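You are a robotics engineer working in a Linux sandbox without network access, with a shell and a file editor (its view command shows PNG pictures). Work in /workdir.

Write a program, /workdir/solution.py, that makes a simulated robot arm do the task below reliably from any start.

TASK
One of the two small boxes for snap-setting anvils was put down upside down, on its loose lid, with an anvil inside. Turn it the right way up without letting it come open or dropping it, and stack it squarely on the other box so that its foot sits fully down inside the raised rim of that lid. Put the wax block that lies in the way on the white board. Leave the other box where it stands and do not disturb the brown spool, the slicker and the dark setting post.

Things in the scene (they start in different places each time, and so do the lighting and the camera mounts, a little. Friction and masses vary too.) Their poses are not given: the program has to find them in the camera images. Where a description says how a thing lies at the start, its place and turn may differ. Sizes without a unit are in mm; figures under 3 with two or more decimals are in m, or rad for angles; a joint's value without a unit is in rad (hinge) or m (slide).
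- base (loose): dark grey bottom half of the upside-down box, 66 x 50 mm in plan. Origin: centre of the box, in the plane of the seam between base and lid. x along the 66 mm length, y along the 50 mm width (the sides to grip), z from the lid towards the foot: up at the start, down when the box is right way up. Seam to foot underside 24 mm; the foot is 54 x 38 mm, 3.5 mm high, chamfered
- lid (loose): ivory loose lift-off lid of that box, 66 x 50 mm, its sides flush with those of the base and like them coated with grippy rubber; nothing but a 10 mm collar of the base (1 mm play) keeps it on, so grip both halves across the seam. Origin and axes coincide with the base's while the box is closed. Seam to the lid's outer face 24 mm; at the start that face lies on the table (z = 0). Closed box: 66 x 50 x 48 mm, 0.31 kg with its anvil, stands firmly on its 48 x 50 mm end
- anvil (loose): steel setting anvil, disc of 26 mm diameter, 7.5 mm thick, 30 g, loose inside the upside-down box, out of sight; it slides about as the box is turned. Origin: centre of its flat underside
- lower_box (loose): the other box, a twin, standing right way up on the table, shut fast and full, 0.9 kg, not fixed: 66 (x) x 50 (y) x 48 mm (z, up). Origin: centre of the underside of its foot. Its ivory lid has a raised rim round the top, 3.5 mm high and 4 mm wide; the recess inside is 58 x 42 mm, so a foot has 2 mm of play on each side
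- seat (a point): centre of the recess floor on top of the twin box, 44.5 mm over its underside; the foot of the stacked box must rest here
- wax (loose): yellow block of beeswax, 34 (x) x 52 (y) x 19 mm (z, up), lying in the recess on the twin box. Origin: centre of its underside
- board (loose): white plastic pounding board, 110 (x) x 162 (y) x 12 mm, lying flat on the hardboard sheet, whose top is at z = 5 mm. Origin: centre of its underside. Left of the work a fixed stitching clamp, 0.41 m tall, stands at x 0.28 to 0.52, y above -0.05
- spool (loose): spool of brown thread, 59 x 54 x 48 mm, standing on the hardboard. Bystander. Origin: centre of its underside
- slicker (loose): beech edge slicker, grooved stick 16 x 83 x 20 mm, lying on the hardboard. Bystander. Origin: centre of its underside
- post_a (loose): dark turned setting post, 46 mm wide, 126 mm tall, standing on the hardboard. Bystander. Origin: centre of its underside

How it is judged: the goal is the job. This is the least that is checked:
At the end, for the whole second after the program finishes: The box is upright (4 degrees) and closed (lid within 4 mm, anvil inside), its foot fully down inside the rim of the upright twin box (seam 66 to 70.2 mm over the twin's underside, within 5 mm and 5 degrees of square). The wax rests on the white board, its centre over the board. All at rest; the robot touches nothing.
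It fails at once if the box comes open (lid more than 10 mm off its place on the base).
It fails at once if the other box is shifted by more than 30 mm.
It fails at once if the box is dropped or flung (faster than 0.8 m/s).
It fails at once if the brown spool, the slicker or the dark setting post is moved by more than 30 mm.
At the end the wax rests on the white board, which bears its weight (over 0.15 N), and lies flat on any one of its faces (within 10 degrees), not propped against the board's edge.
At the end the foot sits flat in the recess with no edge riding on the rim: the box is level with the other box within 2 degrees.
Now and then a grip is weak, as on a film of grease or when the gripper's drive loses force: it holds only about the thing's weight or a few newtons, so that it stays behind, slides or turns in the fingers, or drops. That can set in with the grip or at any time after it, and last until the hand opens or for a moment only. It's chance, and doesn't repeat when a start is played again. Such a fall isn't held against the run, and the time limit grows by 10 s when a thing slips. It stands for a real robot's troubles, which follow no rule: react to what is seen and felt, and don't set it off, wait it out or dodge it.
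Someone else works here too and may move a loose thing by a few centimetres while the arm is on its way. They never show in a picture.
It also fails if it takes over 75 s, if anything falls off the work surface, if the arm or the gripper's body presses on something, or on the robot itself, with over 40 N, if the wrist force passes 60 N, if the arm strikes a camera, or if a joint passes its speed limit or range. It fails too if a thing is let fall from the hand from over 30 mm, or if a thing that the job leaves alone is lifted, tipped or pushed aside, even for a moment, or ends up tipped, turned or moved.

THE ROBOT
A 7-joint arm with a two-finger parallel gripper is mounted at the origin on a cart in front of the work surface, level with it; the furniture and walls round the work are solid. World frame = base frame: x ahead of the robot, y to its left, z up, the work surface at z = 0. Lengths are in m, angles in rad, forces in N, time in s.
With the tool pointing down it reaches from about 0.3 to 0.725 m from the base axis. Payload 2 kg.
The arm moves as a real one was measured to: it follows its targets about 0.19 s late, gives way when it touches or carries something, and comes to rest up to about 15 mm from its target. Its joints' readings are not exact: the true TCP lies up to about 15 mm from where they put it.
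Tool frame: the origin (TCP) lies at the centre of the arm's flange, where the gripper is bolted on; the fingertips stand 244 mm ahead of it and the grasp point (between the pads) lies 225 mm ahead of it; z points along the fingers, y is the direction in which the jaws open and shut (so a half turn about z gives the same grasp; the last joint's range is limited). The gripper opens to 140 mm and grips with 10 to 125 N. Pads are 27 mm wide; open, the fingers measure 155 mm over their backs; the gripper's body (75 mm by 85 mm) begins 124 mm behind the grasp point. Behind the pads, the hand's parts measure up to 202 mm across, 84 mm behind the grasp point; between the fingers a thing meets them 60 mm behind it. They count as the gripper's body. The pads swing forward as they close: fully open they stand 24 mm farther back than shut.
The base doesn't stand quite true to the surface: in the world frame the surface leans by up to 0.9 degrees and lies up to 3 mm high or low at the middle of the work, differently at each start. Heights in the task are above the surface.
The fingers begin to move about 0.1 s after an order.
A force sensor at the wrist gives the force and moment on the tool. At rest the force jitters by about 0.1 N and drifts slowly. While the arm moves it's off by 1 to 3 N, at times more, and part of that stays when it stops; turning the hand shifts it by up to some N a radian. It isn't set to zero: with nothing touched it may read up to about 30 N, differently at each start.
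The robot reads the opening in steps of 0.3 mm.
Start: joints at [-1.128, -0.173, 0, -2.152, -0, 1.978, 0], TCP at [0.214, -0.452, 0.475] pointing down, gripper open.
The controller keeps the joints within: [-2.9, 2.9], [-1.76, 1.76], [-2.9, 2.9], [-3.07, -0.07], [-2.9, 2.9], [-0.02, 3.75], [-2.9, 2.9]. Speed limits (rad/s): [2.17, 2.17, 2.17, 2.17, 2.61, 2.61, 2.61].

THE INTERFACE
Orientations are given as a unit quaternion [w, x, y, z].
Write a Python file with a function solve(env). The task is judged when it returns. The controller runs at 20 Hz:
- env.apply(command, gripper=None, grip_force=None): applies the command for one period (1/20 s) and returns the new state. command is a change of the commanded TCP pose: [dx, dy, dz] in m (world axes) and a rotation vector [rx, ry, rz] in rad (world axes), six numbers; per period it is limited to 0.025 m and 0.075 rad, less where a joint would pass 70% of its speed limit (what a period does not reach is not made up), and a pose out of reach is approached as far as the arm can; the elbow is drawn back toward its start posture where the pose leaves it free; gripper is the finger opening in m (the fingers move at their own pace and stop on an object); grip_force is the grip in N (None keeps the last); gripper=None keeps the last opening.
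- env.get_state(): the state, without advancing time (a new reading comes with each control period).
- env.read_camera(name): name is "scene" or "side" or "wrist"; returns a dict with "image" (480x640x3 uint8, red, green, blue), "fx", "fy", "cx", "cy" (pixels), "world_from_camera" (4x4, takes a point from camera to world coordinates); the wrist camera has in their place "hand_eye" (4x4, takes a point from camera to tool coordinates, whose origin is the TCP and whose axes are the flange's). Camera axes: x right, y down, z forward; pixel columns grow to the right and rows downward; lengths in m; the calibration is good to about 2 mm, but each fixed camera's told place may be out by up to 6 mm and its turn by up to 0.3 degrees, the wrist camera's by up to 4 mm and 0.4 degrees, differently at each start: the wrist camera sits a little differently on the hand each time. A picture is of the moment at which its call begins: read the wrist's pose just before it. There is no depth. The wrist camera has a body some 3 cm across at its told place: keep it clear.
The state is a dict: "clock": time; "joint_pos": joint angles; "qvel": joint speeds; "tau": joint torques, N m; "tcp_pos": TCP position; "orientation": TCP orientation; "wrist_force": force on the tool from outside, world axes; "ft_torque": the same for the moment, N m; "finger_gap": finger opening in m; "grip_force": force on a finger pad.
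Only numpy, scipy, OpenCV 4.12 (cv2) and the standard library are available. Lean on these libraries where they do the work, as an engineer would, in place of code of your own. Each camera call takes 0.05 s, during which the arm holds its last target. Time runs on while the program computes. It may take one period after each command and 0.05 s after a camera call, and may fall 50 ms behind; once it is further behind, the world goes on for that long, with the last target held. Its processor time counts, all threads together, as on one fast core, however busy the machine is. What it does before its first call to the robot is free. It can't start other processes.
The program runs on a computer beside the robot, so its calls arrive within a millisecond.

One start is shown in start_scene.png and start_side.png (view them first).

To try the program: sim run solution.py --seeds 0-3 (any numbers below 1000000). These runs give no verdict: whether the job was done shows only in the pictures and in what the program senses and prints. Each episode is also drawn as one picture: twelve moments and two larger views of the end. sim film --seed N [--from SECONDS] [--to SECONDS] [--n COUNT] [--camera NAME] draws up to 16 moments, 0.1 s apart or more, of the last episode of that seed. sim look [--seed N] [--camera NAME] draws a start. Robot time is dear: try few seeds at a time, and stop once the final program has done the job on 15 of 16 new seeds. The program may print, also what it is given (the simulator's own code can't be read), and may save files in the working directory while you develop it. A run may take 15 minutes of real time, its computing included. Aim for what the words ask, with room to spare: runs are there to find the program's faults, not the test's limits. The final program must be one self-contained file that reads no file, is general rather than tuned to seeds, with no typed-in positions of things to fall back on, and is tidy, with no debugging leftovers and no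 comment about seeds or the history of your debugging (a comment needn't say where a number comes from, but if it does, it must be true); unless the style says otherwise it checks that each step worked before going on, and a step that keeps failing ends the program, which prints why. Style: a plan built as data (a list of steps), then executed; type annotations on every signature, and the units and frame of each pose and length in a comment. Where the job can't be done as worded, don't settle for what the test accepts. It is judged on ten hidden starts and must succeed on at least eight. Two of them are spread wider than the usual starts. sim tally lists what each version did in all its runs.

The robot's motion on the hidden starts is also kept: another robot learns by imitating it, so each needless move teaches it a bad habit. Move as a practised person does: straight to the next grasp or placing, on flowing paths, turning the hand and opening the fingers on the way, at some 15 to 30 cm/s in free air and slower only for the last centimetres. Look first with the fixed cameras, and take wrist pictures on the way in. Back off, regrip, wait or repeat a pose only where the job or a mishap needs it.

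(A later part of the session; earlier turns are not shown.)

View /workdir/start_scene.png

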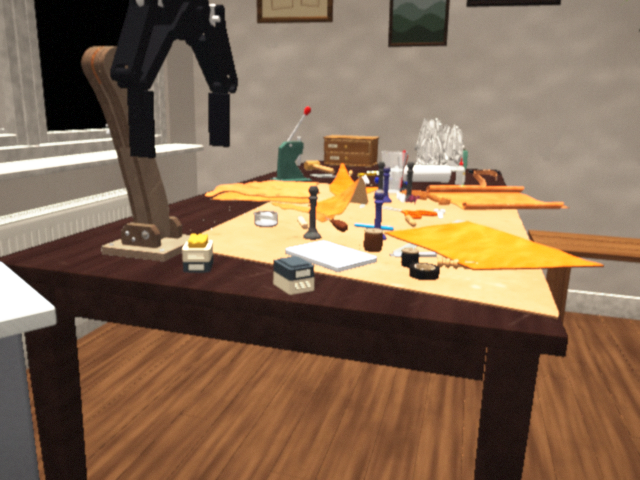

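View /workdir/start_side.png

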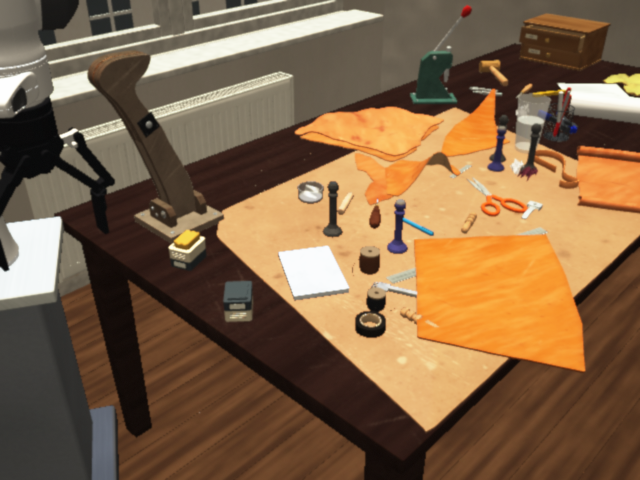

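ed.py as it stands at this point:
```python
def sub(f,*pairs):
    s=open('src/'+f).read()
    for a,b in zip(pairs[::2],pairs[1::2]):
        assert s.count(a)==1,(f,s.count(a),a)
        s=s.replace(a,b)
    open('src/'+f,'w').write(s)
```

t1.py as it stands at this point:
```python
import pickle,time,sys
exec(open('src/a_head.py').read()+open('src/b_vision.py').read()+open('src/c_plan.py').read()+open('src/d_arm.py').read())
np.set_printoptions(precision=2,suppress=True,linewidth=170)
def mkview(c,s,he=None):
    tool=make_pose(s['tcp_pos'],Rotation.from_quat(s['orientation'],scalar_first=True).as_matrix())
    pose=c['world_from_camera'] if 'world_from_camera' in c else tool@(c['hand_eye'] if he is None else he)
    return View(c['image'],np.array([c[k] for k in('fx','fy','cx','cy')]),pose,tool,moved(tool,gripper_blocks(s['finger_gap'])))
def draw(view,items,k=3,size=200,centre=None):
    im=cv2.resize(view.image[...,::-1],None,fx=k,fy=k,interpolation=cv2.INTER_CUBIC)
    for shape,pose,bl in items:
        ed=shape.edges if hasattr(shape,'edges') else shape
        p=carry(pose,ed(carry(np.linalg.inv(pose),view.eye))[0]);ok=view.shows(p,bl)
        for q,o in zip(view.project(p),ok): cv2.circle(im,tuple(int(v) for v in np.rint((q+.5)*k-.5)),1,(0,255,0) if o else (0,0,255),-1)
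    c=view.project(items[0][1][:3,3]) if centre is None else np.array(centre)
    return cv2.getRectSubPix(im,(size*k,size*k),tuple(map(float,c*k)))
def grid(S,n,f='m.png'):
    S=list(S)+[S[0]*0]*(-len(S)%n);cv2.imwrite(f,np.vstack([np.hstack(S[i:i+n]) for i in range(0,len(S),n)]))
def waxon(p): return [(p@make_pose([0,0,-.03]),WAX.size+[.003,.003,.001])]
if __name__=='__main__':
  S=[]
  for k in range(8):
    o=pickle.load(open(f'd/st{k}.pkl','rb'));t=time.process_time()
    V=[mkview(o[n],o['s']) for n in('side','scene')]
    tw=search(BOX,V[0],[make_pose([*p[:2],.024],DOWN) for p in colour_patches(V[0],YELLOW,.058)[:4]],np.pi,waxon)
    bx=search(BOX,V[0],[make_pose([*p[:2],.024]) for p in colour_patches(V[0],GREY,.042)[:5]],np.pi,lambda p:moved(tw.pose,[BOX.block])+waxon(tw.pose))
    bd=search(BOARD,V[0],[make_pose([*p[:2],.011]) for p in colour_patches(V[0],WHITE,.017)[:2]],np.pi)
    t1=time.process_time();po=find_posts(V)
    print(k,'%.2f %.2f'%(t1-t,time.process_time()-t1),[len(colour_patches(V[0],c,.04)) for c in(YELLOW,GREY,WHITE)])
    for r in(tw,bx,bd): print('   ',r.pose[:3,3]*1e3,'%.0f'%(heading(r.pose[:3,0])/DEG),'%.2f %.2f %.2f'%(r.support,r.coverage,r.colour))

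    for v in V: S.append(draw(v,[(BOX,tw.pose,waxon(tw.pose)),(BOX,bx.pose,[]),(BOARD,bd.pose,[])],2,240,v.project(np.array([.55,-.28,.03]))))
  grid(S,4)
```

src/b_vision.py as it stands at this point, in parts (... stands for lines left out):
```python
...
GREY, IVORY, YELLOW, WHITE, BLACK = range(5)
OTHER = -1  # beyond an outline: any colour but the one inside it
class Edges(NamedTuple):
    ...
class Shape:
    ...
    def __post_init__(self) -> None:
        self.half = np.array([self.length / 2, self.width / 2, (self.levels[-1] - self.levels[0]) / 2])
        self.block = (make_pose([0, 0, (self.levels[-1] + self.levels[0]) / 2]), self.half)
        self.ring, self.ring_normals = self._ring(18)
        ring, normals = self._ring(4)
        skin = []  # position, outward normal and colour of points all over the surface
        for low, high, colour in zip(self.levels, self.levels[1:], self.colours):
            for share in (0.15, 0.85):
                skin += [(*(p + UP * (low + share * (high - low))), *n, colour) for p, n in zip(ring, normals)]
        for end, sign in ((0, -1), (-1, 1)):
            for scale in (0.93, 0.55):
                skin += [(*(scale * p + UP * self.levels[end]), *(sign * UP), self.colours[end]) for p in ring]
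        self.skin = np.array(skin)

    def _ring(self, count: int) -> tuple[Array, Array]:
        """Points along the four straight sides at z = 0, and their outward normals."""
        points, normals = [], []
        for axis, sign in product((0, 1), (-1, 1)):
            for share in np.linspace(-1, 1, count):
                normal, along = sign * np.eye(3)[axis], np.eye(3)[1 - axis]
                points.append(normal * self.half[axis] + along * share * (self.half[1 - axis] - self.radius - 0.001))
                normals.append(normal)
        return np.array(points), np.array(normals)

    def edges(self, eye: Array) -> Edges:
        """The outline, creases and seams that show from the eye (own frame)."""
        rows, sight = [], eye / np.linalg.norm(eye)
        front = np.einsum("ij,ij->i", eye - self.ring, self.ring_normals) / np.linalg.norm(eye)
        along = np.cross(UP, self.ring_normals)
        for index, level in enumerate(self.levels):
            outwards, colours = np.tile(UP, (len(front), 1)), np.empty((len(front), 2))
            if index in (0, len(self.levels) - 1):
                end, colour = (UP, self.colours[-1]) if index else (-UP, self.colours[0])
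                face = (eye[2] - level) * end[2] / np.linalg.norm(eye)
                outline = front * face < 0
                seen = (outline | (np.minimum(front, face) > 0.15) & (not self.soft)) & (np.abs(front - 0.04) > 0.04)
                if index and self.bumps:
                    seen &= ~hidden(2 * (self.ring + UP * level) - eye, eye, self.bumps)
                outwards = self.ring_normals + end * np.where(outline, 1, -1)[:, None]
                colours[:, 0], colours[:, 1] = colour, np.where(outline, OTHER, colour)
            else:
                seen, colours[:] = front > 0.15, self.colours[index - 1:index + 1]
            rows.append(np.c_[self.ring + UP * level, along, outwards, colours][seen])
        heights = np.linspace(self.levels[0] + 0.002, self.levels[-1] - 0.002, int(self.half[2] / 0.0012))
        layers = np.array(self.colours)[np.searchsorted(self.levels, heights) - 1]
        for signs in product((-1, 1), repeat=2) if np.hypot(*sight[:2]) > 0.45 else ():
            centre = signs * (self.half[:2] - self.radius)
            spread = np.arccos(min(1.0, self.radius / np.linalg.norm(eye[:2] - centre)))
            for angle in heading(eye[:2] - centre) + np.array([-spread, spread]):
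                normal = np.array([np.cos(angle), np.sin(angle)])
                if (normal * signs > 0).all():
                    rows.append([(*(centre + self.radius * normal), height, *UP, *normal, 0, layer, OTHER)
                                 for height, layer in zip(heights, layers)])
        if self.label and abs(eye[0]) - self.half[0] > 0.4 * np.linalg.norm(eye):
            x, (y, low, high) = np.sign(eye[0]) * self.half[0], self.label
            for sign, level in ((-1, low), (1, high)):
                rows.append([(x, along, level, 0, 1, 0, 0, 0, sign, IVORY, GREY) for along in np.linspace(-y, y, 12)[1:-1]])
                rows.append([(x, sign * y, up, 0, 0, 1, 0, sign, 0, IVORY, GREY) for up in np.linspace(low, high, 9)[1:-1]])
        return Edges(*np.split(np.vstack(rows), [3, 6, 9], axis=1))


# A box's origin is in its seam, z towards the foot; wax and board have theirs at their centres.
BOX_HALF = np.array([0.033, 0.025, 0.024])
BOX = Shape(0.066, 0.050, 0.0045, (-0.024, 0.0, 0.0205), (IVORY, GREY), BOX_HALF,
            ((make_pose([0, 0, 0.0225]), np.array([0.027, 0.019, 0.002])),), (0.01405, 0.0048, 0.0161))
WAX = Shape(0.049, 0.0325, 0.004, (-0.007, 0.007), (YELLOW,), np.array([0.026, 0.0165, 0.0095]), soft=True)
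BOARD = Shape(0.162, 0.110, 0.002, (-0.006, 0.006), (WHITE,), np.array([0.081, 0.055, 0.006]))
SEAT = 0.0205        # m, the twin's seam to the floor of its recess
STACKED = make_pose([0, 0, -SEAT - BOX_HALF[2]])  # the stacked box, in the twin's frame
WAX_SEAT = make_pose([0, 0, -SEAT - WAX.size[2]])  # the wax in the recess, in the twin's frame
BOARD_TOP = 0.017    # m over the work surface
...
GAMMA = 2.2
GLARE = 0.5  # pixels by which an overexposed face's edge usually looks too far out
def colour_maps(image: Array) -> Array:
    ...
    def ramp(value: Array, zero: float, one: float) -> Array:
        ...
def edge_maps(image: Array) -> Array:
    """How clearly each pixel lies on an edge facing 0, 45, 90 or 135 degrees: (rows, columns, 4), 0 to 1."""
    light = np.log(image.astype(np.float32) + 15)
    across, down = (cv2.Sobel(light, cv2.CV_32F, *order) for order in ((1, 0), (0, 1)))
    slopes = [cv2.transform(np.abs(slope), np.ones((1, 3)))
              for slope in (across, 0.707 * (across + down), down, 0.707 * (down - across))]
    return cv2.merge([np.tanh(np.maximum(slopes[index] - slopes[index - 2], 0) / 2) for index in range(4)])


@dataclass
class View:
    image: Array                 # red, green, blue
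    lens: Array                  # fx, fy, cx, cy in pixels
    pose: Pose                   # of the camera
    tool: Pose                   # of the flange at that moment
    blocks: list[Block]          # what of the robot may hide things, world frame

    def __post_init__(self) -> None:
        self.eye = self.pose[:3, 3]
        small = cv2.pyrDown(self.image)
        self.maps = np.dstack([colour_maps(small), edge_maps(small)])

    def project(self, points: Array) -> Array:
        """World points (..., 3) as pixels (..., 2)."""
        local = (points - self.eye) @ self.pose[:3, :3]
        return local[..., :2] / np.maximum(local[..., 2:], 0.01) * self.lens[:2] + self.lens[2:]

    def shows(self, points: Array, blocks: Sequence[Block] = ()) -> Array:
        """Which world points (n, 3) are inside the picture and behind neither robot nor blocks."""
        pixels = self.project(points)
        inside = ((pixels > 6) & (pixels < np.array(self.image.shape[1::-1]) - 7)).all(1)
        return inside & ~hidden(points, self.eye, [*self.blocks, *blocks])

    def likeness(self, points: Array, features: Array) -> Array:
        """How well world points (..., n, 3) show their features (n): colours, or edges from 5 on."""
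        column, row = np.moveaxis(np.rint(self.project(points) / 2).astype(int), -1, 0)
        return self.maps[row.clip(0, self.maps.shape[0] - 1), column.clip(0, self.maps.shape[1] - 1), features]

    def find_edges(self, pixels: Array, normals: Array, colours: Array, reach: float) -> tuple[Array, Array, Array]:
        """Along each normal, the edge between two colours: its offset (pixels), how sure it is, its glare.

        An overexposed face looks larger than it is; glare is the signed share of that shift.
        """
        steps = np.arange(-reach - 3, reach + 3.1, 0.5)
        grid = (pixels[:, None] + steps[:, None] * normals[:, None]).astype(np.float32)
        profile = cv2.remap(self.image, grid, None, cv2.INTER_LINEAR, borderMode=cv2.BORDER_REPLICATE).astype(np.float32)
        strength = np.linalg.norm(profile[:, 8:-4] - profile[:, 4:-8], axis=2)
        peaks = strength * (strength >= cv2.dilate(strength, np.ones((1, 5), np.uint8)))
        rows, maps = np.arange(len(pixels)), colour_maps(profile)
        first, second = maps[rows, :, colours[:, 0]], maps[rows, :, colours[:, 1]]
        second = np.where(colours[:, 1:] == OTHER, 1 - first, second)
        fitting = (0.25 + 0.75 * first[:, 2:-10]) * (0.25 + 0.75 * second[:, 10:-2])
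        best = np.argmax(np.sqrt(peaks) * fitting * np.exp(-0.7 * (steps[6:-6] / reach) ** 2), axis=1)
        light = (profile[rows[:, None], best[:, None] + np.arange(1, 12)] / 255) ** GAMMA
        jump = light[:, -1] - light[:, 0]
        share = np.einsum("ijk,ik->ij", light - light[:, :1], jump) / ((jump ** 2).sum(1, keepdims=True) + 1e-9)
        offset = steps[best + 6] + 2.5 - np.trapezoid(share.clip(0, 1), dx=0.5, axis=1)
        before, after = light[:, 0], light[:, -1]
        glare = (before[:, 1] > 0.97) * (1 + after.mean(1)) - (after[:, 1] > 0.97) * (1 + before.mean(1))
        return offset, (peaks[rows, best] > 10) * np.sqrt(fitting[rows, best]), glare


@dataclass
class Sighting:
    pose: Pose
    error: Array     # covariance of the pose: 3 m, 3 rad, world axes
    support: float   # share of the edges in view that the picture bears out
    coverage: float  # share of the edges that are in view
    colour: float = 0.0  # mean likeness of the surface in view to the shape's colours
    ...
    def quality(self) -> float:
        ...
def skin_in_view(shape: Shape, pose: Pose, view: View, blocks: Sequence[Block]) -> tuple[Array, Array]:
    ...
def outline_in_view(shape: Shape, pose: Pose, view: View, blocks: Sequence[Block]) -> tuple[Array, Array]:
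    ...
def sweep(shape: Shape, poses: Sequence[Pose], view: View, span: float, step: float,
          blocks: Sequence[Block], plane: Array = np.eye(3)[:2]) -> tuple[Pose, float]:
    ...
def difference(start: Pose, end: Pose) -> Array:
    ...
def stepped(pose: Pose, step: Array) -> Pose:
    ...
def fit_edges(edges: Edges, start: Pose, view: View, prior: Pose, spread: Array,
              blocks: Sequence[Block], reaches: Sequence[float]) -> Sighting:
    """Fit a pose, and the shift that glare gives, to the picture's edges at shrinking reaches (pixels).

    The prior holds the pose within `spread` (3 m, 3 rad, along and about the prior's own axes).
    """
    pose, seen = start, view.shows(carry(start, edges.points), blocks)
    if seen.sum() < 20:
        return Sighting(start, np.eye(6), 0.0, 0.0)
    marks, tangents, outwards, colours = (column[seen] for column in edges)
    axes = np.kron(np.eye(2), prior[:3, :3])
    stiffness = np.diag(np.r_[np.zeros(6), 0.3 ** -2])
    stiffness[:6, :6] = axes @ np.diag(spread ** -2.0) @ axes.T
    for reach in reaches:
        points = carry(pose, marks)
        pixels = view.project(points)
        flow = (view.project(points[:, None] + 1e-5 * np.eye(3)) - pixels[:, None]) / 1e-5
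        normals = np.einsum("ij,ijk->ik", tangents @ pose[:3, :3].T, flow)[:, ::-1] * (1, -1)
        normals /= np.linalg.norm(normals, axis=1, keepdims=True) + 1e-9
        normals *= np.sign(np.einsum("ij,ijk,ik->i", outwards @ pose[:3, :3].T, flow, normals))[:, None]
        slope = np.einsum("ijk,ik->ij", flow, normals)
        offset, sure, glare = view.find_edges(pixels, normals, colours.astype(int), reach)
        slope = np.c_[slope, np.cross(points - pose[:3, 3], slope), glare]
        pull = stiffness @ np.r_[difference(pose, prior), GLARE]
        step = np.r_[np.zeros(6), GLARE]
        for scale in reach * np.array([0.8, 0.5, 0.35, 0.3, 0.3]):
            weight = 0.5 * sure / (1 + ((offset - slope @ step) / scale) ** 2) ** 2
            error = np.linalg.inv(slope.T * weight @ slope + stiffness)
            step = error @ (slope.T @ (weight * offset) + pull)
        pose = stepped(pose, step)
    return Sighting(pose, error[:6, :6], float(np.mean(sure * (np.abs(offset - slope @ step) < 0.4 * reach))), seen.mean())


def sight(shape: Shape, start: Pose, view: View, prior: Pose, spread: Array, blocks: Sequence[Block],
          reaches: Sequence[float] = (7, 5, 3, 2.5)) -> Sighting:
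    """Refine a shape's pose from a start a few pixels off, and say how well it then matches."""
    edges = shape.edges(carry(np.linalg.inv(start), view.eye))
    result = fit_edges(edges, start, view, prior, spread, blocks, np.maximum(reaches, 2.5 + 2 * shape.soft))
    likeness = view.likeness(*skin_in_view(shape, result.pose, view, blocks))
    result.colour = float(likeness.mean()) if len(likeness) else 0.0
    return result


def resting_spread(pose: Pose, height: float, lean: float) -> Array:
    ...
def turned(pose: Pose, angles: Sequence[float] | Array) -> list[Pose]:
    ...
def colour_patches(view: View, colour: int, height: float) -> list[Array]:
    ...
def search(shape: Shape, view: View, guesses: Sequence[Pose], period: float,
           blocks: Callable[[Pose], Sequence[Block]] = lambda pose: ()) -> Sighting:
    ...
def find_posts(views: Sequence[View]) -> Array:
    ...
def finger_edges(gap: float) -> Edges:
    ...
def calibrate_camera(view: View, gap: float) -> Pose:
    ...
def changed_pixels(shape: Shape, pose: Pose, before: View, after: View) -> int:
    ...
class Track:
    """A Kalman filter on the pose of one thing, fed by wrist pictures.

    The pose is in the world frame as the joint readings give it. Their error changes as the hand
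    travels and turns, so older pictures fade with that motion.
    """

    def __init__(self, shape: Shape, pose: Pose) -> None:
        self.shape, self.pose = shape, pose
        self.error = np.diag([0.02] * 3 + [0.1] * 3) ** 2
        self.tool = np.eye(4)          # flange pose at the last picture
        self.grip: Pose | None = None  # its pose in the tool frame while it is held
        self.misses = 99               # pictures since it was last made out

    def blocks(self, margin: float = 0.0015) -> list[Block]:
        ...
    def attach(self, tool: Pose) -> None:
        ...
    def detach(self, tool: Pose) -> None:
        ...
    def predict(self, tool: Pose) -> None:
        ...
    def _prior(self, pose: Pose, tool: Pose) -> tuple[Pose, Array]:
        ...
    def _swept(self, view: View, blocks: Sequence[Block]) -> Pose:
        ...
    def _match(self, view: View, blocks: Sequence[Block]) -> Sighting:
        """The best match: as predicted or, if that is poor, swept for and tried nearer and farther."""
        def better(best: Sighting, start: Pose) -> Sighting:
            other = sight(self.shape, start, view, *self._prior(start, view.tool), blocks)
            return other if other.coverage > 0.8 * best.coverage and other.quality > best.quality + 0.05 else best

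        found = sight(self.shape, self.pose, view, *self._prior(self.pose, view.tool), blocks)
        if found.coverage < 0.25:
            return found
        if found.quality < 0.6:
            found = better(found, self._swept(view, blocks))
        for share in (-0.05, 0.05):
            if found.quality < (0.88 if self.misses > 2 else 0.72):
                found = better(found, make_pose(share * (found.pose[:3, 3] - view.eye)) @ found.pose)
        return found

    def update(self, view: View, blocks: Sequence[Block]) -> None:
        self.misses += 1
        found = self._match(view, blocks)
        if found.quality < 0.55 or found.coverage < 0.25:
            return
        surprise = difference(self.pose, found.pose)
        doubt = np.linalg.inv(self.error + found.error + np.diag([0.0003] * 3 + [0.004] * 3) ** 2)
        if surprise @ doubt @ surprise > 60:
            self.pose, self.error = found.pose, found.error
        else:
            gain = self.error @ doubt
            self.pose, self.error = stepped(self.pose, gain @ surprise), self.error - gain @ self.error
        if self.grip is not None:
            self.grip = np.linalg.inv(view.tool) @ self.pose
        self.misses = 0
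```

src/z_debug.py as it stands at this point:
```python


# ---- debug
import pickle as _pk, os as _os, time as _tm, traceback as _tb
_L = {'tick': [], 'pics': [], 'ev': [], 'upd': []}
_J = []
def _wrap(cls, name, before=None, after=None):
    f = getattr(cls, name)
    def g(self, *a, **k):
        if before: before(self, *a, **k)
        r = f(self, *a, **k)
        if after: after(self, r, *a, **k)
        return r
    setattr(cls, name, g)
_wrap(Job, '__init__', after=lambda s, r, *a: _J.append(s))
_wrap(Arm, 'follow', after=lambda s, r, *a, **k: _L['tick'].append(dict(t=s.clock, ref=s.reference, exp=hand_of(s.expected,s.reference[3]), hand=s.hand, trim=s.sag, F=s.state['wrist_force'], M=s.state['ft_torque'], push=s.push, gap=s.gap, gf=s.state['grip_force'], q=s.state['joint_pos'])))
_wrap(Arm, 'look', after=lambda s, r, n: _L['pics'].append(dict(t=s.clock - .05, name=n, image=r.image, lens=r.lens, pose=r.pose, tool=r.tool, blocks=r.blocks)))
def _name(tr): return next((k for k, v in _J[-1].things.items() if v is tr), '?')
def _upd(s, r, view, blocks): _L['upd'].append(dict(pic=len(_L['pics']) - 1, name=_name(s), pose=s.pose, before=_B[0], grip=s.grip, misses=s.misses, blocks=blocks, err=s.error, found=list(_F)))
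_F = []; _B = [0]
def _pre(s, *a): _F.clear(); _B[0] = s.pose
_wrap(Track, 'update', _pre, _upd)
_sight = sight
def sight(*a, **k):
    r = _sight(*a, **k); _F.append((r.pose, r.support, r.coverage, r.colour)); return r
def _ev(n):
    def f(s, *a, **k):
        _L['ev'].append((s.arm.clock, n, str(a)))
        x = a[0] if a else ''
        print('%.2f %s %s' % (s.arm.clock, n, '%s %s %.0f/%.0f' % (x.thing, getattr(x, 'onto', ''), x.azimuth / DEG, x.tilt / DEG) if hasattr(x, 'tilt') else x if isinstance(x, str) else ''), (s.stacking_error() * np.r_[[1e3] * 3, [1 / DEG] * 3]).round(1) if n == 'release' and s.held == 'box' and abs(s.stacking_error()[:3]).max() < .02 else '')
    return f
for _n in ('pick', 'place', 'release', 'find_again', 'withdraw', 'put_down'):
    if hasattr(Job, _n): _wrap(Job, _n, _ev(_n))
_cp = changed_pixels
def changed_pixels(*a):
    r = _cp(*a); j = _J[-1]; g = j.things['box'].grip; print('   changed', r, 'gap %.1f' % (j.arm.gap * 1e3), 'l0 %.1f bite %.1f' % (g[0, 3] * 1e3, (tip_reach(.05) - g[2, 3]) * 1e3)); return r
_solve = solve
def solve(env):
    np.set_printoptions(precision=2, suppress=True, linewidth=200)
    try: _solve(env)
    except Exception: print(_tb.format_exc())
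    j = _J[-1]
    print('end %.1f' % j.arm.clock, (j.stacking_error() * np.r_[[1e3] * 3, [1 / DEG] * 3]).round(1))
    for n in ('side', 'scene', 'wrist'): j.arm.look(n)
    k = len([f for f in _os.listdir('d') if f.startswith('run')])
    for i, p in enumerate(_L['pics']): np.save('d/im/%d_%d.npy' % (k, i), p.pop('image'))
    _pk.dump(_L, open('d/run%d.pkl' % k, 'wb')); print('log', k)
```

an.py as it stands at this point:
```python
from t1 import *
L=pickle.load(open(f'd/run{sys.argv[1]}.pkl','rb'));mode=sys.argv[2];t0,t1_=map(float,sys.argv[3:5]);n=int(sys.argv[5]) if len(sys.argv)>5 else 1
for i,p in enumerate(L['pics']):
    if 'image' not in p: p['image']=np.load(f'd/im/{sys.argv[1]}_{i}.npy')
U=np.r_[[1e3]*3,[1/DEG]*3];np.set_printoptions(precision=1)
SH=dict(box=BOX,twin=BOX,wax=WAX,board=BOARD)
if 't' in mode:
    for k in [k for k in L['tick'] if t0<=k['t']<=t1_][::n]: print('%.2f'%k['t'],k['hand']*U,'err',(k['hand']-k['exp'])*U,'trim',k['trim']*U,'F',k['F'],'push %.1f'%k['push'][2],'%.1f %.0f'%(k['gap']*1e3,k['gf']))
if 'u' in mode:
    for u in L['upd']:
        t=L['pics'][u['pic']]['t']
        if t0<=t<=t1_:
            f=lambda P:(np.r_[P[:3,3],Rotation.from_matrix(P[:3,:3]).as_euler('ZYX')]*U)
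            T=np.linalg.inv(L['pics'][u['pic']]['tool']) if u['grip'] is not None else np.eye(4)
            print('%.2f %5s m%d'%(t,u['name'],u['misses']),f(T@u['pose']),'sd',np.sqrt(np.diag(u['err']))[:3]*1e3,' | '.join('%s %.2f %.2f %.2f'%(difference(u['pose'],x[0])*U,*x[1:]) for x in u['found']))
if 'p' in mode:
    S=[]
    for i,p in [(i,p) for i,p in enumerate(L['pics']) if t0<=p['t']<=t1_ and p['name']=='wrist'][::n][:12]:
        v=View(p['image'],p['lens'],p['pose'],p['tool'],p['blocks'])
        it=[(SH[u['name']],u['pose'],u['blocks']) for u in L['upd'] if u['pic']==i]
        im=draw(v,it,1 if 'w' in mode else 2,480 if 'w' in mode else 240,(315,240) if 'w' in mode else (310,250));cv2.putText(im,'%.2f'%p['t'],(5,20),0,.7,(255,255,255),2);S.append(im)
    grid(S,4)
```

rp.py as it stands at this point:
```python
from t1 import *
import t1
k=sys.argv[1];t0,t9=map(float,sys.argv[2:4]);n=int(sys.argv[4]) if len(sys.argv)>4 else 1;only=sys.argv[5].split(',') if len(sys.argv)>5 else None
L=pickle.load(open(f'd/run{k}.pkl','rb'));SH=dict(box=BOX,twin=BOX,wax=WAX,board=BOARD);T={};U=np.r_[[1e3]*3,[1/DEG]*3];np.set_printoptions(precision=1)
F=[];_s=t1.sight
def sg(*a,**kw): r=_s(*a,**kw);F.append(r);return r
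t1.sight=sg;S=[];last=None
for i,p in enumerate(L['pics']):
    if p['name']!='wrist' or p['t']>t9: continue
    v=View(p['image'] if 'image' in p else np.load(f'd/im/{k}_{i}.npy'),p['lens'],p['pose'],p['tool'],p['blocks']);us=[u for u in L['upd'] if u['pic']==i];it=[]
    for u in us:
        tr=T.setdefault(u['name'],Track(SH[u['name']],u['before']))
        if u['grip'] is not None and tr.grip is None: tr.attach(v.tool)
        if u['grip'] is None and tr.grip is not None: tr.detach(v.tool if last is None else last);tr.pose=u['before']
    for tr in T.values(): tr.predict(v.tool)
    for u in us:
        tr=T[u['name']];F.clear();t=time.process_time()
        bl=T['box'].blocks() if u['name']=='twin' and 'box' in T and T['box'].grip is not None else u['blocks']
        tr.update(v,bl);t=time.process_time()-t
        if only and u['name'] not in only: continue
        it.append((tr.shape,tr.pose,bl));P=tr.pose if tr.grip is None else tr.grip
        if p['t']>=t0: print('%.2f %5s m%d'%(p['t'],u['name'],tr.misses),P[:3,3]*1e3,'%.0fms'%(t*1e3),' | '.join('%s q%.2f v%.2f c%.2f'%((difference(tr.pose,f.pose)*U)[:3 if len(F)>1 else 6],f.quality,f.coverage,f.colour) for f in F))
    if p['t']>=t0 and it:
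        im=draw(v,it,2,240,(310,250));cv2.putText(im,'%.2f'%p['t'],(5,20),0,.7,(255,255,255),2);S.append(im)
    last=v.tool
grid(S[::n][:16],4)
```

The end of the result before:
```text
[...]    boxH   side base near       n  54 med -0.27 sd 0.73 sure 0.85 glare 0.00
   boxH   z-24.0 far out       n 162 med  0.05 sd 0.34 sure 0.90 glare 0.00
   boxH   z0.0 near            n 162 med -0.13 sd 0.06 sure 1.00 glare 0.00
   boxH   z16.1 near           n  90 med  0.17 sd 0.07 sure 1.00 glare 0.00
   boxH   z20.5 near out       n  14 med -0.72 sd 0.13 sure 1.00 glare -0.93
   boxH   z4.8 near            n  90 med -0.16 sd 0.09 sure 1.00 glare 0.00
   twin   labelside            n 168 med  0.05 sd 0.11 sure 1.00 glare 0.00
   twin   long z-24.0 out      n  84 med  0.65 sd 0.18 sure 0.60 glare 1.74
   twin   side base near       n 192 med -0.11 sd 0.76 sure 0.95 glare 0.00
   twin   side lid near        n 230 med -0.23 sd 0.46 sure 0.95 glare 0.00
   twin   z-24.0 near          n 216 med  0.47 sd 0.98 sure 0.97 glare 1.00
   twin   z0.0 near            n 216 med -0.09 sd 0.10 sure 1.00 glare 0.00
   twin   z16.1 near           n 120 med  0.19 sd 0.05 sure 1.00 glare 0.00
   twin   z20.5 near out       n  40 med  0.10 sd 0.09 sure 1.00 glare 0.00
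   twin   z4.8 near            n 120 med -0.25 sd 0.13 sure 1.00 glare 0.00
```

```bash
cd /workdir && python3 - <<'EOF'
from ed import sub
sub('b_vision.py',
'''        self.skin = np.array(skin)

''','''        self.skin = np.array(skin)

    @property
    def opening(self) -> float:
        """How far (m) a box's lid stands off its base."""
        return -self.levels[1] if len(self.levels) == 3 else 0.0

    def opened(self, opening: float) -> Shape:
        """The same box with its lid that far (m) off the base; the origin stays with the base."""
        return replace(self, levels=(-self.size[2] - opening, -opening, self.levels[2]))

''',
'(0.01405, 0.0048, 0.0161)','(0.01416, 0.0049, 0.01625)',
'''    colour: float = 0.0  # mean''','''    opening: float = 0.0  # m by which a box's lid stands off its base
    colour: float = 0.0  # mean''',
'''              blocks: Sequence[Block], reaches: Sequence[float]) -> Sighting:
    """Fit a pose, and the shift that glare gives, to the picture's edges at shrinking reaches (pixels).

    The prior holds the pose within `spread` (3 m, 3 rad, along and about the prior's own axes).
    """
    pose, seen = start, view.shows(carry(start, edges.points), blocks)''',
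'''              blocks: Sequence[Block], reaches: Sequence[float], ajar: bool = False) -> Sighting:
    """Fit a pose, and the shift that glare gives, to the picture's edges at shrinking reaches (pixels).

    The prior holds the pose within `spread` (3 m, 3 rad, along and about the prior's own axes).
    If ajar, the edges up to z = 0 are a lid's, and how much further it has opened is fitted too.
    """
    pose, opening, seen = start, 0.0, view.shows(carry(start, edges.points), blocks)''',
'''    stiffness = np.diag(np.r_[np.zeros(6), 0.3 ** -2])
''','''    lid = ajar * (marks[:, 2:] <= 0) * -UP
    stiffness = np.diag(np.r_[np.zeros(6), 0.003 ** -2, 0.3 ** -2])
''',
'points = carry(pose, marks)','points = carry(pose, marks + opening * lid)',
'''slope), glare]
        pull = stiffness @ np.r_[difference(pose, prior), GLARE]
        step = np.r_[np.zeros(6), GLARE]''','''slope), (lid @ pose[:3, :3].T * slope).sum(1), glare]
        pull = stiffness @ np.r_[difference(pose, prior), -opening, GLARE]
        step = np.r_[np.zeros(7), GLARE]''',
'''        pose = stepped(pose, step)
    return Sighting(pose, error[:6, :6], float(np.mean(sure * (np.abs(offset - slope @ step) < 0.4 * reach))), seen.mean())''',
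'''        pose, opening = stepped(pose, step), opening + step[6]
    support = np.mean(sure * (np.abs(offset - slope @ step) < 0.4 * reach))
    return Sighting(pose, error[:6, :6], float(support), float(seen.mean()), opening)''',
'''          reaches: Sequence[float] = (7, 5, 3, 2.5)) -> Sighting:''','''          reaches: Sequence[float] = (7, 5, 3, 2.5), ajar: bool = False) -> Sighting:''',
'''np.maximum(reaches, 2.5 + 2 * shape.soft))
''','''np.maximum(reaches, 2.5 + 2 * shape.soft), ajar)
    result.opening += shape.opening
''',
'''    def __init__(self, shape: Shape, pose: Pose) -> None:
        self.shape, self.pose = shape, pose
''','''    def __init__(self, shape: Shape, pose: Pose, loose_lid: bool = False) -> None:
        self.shape, self.pose, self.loose_lid = shape, pose, loose_lid
''',
'''        """The best match: as predicted or, if that is poor, swept for and tried nearer and farther."""
        def better(best: Sighting, start: Pose) -> Sighting:
            other = sight(self.shape, start, view, *self._prior(start, view.tool), blocks)
            return other if other.coverage > 0.8 * best.coverage and other.quality > best.quality + 0.05 else best

        found = sight(self.shape, self.pose, view, *self._prior(self.pose, view.tool), blocks)
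        if found.coverage < 0.25:
            return found
        if found.quality < 0.6:
            found = better(found, self._swept(view, blocks))
''','''        """The best match: as predicted or, if that is poor, moved, with its lid ajar, nearer or farther."""
        def attempt(start: Pose, shape: Shape = self.shape, ajar: bool = self.shape.opening > 0) -> Sighting:
            return sight(shape, start, view, *self._prior(start, view.tool), blocks, ajar=ajar)

        def better(best: Sighting, other: Sighting) -> Sighting:
            wins = other.coverage > 0.8 * best.coverage and other.quality > best.quality + 0.05
            return other if wins and -0.001 < other.opening < 0.011 else best

        found = attempt(self.pose)
        if found.coverage < 0.25:
            return found
        if found.quality < 0.6:
            found = better(found, attempt(self._swept(view, blocks)))
        if self.loose_lid and self.misses < 3:
            for opening, poor in ((0.0015, 0.8), (0.005, 0.7)):
                if found.quality < poor:
                    found = better(found, attempt(self.pose, self.shape.opened(opening), True))
''',
'''found = better(found, make_pose(share * (found.pose[:3, 3] - view.eye)) @ found.pose)''',
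'''found = better(found, attempt(make_pose(share * (found.pose[:3, 3] - view.eye)) @ found.pose))''',
'''        if self.grip is not None:
            self.grip = np.linalg.inv(view.tool) @ self.pose
''','''        if self.grip is not None:
            self.grip = np.linalg.inv(view.tool) @ self.pose
        if found.opening:
            self.shape = self.shape.opened(found.opening if found.opening > 0.0005 else 0.0)
''')
sub('z_debug.py','r.coverage, r.colour))','r.coverage, r.colour, r.opening * 1e3))')
EOF
sed -i "s/%s %.2f %.2f %.2f'%(difference(u\['pose'\],x\[0\])\*U,\*x\[1:\])/%s %s'%(difference(u['pose'],x[0])*U,' '.join('%.2f'%y for y in x[1:]))/" an.py
sed -i "s/Track(SH\[u\['name'\]\],u\['before'\])/Track(SH[u['name']],u['before'],u['name']=='box')/; s/q%.2f v%.2f c%.2f'%((difference(tr.pose,f.pose)\*U)\[:3 if len(F)>1 else 6\],f.quality,f.coverage,f.colour)/q%.2f v%.2f o%.1f'%((difference(tr.pose,f.pose)*U)[:3 if len(F)>1 else 6],f.quality,f.coverage,f.opening*1e3)/" rp.py
cat >> rp.py <<'EOF'
if 'twin' in T and 'box' in T:
    rel=np.linalg.inv(T['twin'].pose)@T['box'].pose
    if rel[0,0]<0: rel=rel@make_pose([0,0,0],about('z',np.pi))
    print('stack',difference(STACKED,rel)*U)
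EOF
for a in "3 22.8" "3 25" "4 26.6" "4 28" "5 26.7" "5 28" "7 26.4" "7 28"; do set -- $a; python3 rp.py $1 20 $2 1 | tail -1; done; python3 rp.py 5 18 28 1 box | cut -c1-220;  python3 rp.py 6 12 28 3 box | cut -c1-220
```

View /workdir/m.png

```text
stack [ 1.9 -0.4 -0.3  0.   0.4  0.1]
stack [ 1.6  0.7  0.6  0.1 -0.4  0.7]
stack [ 0.6  0.4 -2.   0.1 -0.4 -0.2]
stack [-0.1  0.2 -1.7 -0.  -0.7  0.1]
stack [ 4.2 -1.4 -0.3  0.3  0.8 -0.1]
stack [ 2.3 -1.  -1.2 -0.   0.9  0.1]
stack [ 1.3  0.1 -0.5  0.2  0.5  0.2]
stack [ 1.3  0.  -0.2  0.1 -0.  -0.3]
18.32   box m0 [ 494.6 -273.7   36.7] 11ms [ 0.1  0.3 -0.1  0.6 -0.3 -0. ] q0.94 v1.00 o0.0
18.68   box m0 [ 493.4 -274.7   36.3] 10ms [-0.1  0.  -0.2  0.1  0.  -0.1] q0.85 v1.00 o0.0
19.02   box m0 [ 493.3 -274.7   36.3] 10ms [-0. -0.  0. -0.  0.  0.] q0.83 v1.00 o0.0
19.72   box m0 [ 11.8   0.1 251.7] 10ms [ 0.3  0.   1.9 -0.2  0.4 -0. ] q0.89 v0.76 o0.0
20.22   box m0 [ 11.6   0.1 251.2] 10ms [ 0.2  0.   1.3 -0.1  0.3 -0. ] q0.88 v0.76 o0.0
20.57   box m0 [ 11.5  -0.  251.6] 22ms [1.  0.2 1.9] q0.70 v0.77 o0.0 | [-0.4  0.1 -1.3] q0.88 v0.77 o1.4
20.93   box m0 [ 11.5  -0.1 251.8] 11ms [-0.2  0.  -0.8  0.1 -0.1  0. ] q0.89 v0.77 o1.4
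21.27   box m0 [ 11.6  -0.1 252. ] 12ms [-0.1  0.  -0.9  0.1 -0.1  0. ] q0.89 v0.77 o1.4
21.62   box m0 [ 11.7  -0.1 252.3] 11ms [ 0.1  0.1 -0.9  0.1 -0.2  0.1] q0.93 v0.77 o1.3
21.97   box m0 [ 11.8  -0.1 252.5] 12ms [ 0.6  0.2 -1.3  0.1 -0.3 -0. ] q0.94 v0.77 o1.1
22.32   box m0 [ 11.8  -0.1 252.3] 12ms [-0.6 -0.3  0.8  0.   0.  -0. ] q0.88 v0.77 o0.9
22.68   box m0 [ 11.9  -0.1 252.4] 11ms [ 1.4  0.7 -1.   0.3 -0.5 -0. ] q0.87 v0.77 o1.2
23.02   box m0 [ 11.9  -0.2 252.6] 22ms [ 0.5  0.4 -0.2] q0.76 v0.77 o1.1 | [ 0.5  0.4 -0.2] q0.77 v0.77 o1.1
23.38   box m0 [ 12.1  -0.2 252.8] 12ms [ 1.7  1.  -0.2  0.4 -0.6 -0. ] q0.88 v0.76 o1.2
23.72   box m0 [ 12.3  -0.2 253.1] 22ms [ 1.3  0.8 -0.2] q0.79 v0.77 o1.2 | [ 1.3  0.8 -0.2] q0.78 v0.76 o1.2
24.07   box m0 [ 12.4  -0.2 253.3] 12ms [ 1.1  0.7 -0.2  0.2 -0.3  0. ] q0.86 v0.76 o1.2
24.43   box m0 [ 12.4  -0.2 253.4] 12ms [ 0.4  0.3 -0.1  0.1 -0.2 -0. ] q0.83 v0.75 o1.1
24.77   box m0 [ 12.5  -0.2 253.6] 11ms [ 0.9  0.6 -0.2  0.1 -0.2 -0. ] q0.87 v0.75 o1.2
25.12   box m0 [ 12.5  -0.1 253.6] 12ms [ 0.2  0.1 -0.   0.  -0.1 -0. ] q0.84 v0.75 o1.1
25.47   box m0 [ 12.6  -0.2 253.8] 11ms [ 0.9  0.6 -0.2  0.1 -0.2 -0. ] q0.86 v0.75 o1.2
25.82   box m0 [ 12.6  -0.1 253.9] 12ms [ 0.3  0.2 -0.1  0.  -0.  -0. ] q0.87 v0.75 o1.1
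26.18   box m0 [ 12.7  -0.1 254. ] 11ms [ 0.7  0.5 -0.2  0.1 -0.2 -0. ] q0.89 v0.75 o1.2
26.52   box m0 [ 12.8  -0.1 254.1] 13ms [ 0.6  0.4 -0.1  0.1 -0.1 -0. ] q0.88 v0.74 o1.1
26.62   box m0 [ 12.8  -0.1 254.2] 10ms [ 0.1  0.1 -0.1 -0.   0.1 -0. ] q0.89 v0.74 o1.0
26.97   box m0 [ 510.9 -379.7   69.2] 13ms [ 0.2  0.1 -0.1  0.  -0.  -0. ] q0.91 v1.00 o-0.0
27.32   box m0 [ 511.2 -379.7   69.1] 10ms [ 0.2  0.1 -0.1 -0.  -0.   0. ] q0.91 v0.99 o0.0
27.68   box m0 [ 510.6 -380.1   68.2] 23ms [-0.2 -0.3 -0. ] q0.80 v1.00 o0.0 | [-0.4 -0.4  0.1] q0.80 v1.00 o-0.1
stack [ 2.3 -1.  -1.2 -0.   0.9  0.1]
12.12   box m0 [-14.   -0.  252.6] 10ms [-0. -0.  0. -0.  0.  0.] q0.97 v0.80 o0.0
12.47   box m0 [-14.    0.  252.6] 12ms [-0.  0. -0.  0.  0.  0.] q0.98 v0.80 o0.0
12.82   box m0 [-14.    0.  252.7] 11ms [ 0.   0.  -0.1  0.   0.  -0. ] q0.99 v0.80 o0.0
13.17   box m0 [-13.5   0.  253.3] 10ms [ 0.   0.1 -1.2 -0.4 -0.1  0.2] q0.87 v0.80 o0.0
13.52   box m0 [-13.2   0.1 253.8] 22ms [-0.   0.1 -1.1] q0.80 v0.80 o0.0 | [ 0.   0.  -0.9] q0.79 v0.79 o-0.2
13.88   box m0 [-13.2   0.  254. ] 20ms [ 0.1 -0.  -0.3] q0.74 v0.80 o0.0 | [-0.   0.  -0.2] q0.78 v0.79 o1.3
14.22   box m0 [-13.2   0.  253.6] 12ms [-0.2  0.2  1.3 -0.7 -0.7  0.1] q0.97 v0.80 o0.0
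14.57   box m0 [-13.3  -0.  253.6] 12ms [-0.2  0.1  0.4 -0.2 -0.4  0.1] q0.82 v0.80 o0.0
14.92   box m0 [-13.4  -0.1 253.7] 11ms [ 0.1  0.  -0.1 -0.  -0.1  0. ] q0.81 v0.80 o0.0
15.27   box m0 [-13.4  -0.1 253.8] 10ms [ 0.1 -0.  -0.2  0.   0.1  0. ] q0.84 v0.80 o0.0
15.62   box m0 [-13.4  -0.1 253.8] 11ms [ 0.   0.  -0.   0.   0.1  0. ] q0.83 v0.80 o0.0
15.97   box m0 [-13.4  -0.1 253.8] 11ms [ 0.   0.  -0.   0.   0.1  0. ] q0.83 v0.80 o0.0
16.52   box m0 [ 481.  -327.6   38.8] 34ms [ 0.   0.  -0.1] q0.76 v1.00 o0.0 | [ 0.  0. -0.] q0.75 v1.00 o0.0 | [ 0.1  0.  -0.1] q0.75 v1.00 o0.0
16.88   box m0 [ 481.2 -327.5   38.9] 28ms [ 0.2 -0.1 -0.1] q0.78 v1.00 o0.0 | [0.1 0.  0. ] q0.86 v1.00 o3.9
17.22   box m0 [ 482.8 -327.7   39.6] 12ms [ 0.6 -0.1  0.1 -0.1 -0.6  0.1] q0.88 v1.00 o4.2
17.57   box m0 [ 484.  -327.7   39.7] 14ms [ 0.5 -0.  -0.  -0.1 -0.5  0. ] q0.94 v1.00 o4.5
17.93   box m0 [ 484.7 -328.2   39.2] 15ms [ 0.2 -0.  -0.1 -0.  -0.2 -0. ] q0.92 v1.00 o5.0
18.27   box m0 [ 484.3 -329.6   36.3] 56ms [ 0.  -0.  -0.9] q0.63 v1.00 o6.2 | [ 0.  -0.  -0.4] q0.57 v1.00 o6.0 | [ 0.  -0.  -0.9] q0.63 v1.00 o6.2 | [ 0.  -0.  -0.6] q0.64 v1.00 o6.1 | [ 0.   0.  -1.4] q0.64 v1.00 o6.3
18.62   box m0 [ 483.4 -330.4   35.4] 23ms [ 0.   0.1 -0.4] q0.79 v1.00 o6.0 | [ 0.1  0.2 -0.1] q0.65 v1.00 o5.9
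18.97   box m0 [ 483.1 -330.5   35.1] 15ms [-0.1 -0.1 -0.4 -0.2 -0.2  0.1] q0.91 v1.00 o5.3
19.32   box m0 [ 483.1 -330.6   35. ] 14ms [-0.  -0.1 -0.2 -0.2 -0.1  0. ] q0.89 v1.00 o5.3
19.88   box m0 [ 10.8   0.  252.2] 24ms [ 1.5 -0.2  6. ] q0.77 v0.78 o1.4 | [ 1.7 -0.2  7.5] q0.81 v0.76 o1.3
20.32   box m0 [ 10.3   0.2 250.4] 19ms [ 1.1 -0.1  4.9] q0.79 v0.77 o1.4 | [ 1.1 -0.1  4.7] q0.78 v0.77 o1.3
20.68   box m0 [  9.9   0.2 249.1] 21ms [ 0.9 -0.1  4.1] q0.79 v0.76 o1.3 | [ 0.9 -0.1  4.3] q0.81 v0.77 o1.3
21.02   box m0 [  9.6   0.2 248.2] 22ms [ 0.7 -0.   3. ] q0.79 v0.76 o1.3 | [ 0.7 -0.   3.2] q0.79 v0.76 o1.3
21.38   box m0 [  9.4   0.2 247.5] 12ms [0.3 0.  2.9 0.1 0.4 0. ] q0.80 v0.76 o1.2
21.72   box m0 [  9.4   0.1 249.1] 12ms [-1.4  0.1 -5.7 -0.   1.5  0. ] q0.98 v0.75 o5.2
22.07   box m0 [  9.6   0.1 250.8] 12ms [-1.9  0.1 -4.6  0.2  1.3  0. ] q0.93 v0.78 o5.5
22.43   box m0 [  9.7   0.1 249.9] 10ms [ 1.  -0.1  2.1  0.1 -0.8 -0. ] q0.81 v0.78 o1.6
22.77   box m0 [  9.6   0.2 249. ] 23ms [ 1.1 -0.1  3.2] q0.79 v0.76 o1.3 | [ 1.1 -0.1  3.3] q0.79 v0.76 o1.3
23.12   box m0 [  9.5   0.2 248.4] 23ms [ 0.8 -0.   2.5] q0.78 v0.76 o1.4 | [ 0.8 -0.   2.2] q0.78 v0.76 o1.3
23.47   box m0 [ 478.1 -329.7   38.5] 32ms [ 4.6 -0.2  0.8] q0.72 v1.00 o-0.9 | [-0.4  0.  -1.3] q0.87 v1.00 o4.2 | [-0.7  0.1 -2. ] q0.86 v1.00 o4.3
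23.88   box m0 [  9.4   0.3 256.5] 12ms [ 0.1 -0.   0.3 -0.1  0.2  0. ] q0.92 v0.79 o5.1
24.93   box m0 [  9.5   0.3 256.4] 12ms [ 0.1 -0.   0.  -0.1 -0.2  0. ] q0.93 v0.76 o4.8
25.27   box m0 [  9.5   0.3 256.4] 12ms [ 0.1 -0.   0.  -0.  -0.1  0. ] q0.94 v0.76 o4.8
25.62   box m0 [  9.5   0.3 256.4] 12ms [-0.1  0.   0.2  0.   0.5  0. ] q0.95 v0.76 o5.1
25.97   box m0 [  9.4   0.3 256.4] 12ms [-0.1  0.   0.2  0.   0.4  0. ] q0.98 v0.76 o5.2
26.32   box m0 [  9.5   0.3 256.4] 12ms [ 0.1  0.   0.1 -0.  -0.2  0. ] q0.95 v0.76 o4.9
26.68   box m0 [  9.4   0.3 256.2] 12ms [-0.1 -0.   0.8 -0.   0.   0. ] q0.91 v0.76 o4.8
27.02   box m0 [ 10.2   0.3 255.9] 41ms [0.2 0.1 0.3] q0.71 v0.76 o3.4 | [ 0.2 -0.1  4.8] q0.56 v0.78 o-1.7 | [0.1 0.1 0.4] q0.71 v0.76 o3.4 | [ 0.4  0.2 -0.1] q0.72 v0.77 o3.5
27.38   box m0 [-11.5   0.1 265.1] 89ms [13.2  5.8 21.4] q0.55 v0.77 o2.0 | [0. 0. 0.] q0.64 v0.85 o3.0 | [14.1  6.2 20.6] q0.53 v0.75 o2.0 | [10.6  4.6 18.5] q0.53 v0.77 o6.1 | [ 0.   0.  -0.1] q0.64 v0.85 o3.1 | [ 0.1 
27.72   box m0 [-20.1  -0.5 265.9] 25ms [0. 0. 0.] q0.73 v0.84 o7.7 | [-0.1 -0.1  0.2] q0.73 v0.84 o7.5
27.93   box m1 [-20.1  -0.5 265.9] 91ms [0.9 1.7 1.1] q0.42 v0.82 o5.6 | [2.8 1.5 8.3] q0.48 v0.81 o7.2 | [1.5 2.5 0.9] q0.34 v0.84 o-0.7 | [2.  3.1 1.1] q0.40 v0.83 o3.1 | [3.9 2.2 7.9] q0.49 v0.83 o7.3 | [3.  1.6 8.2] 
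stack [  3.4 -23.1 -13.9   4.6 -55.7  -3.1]
```

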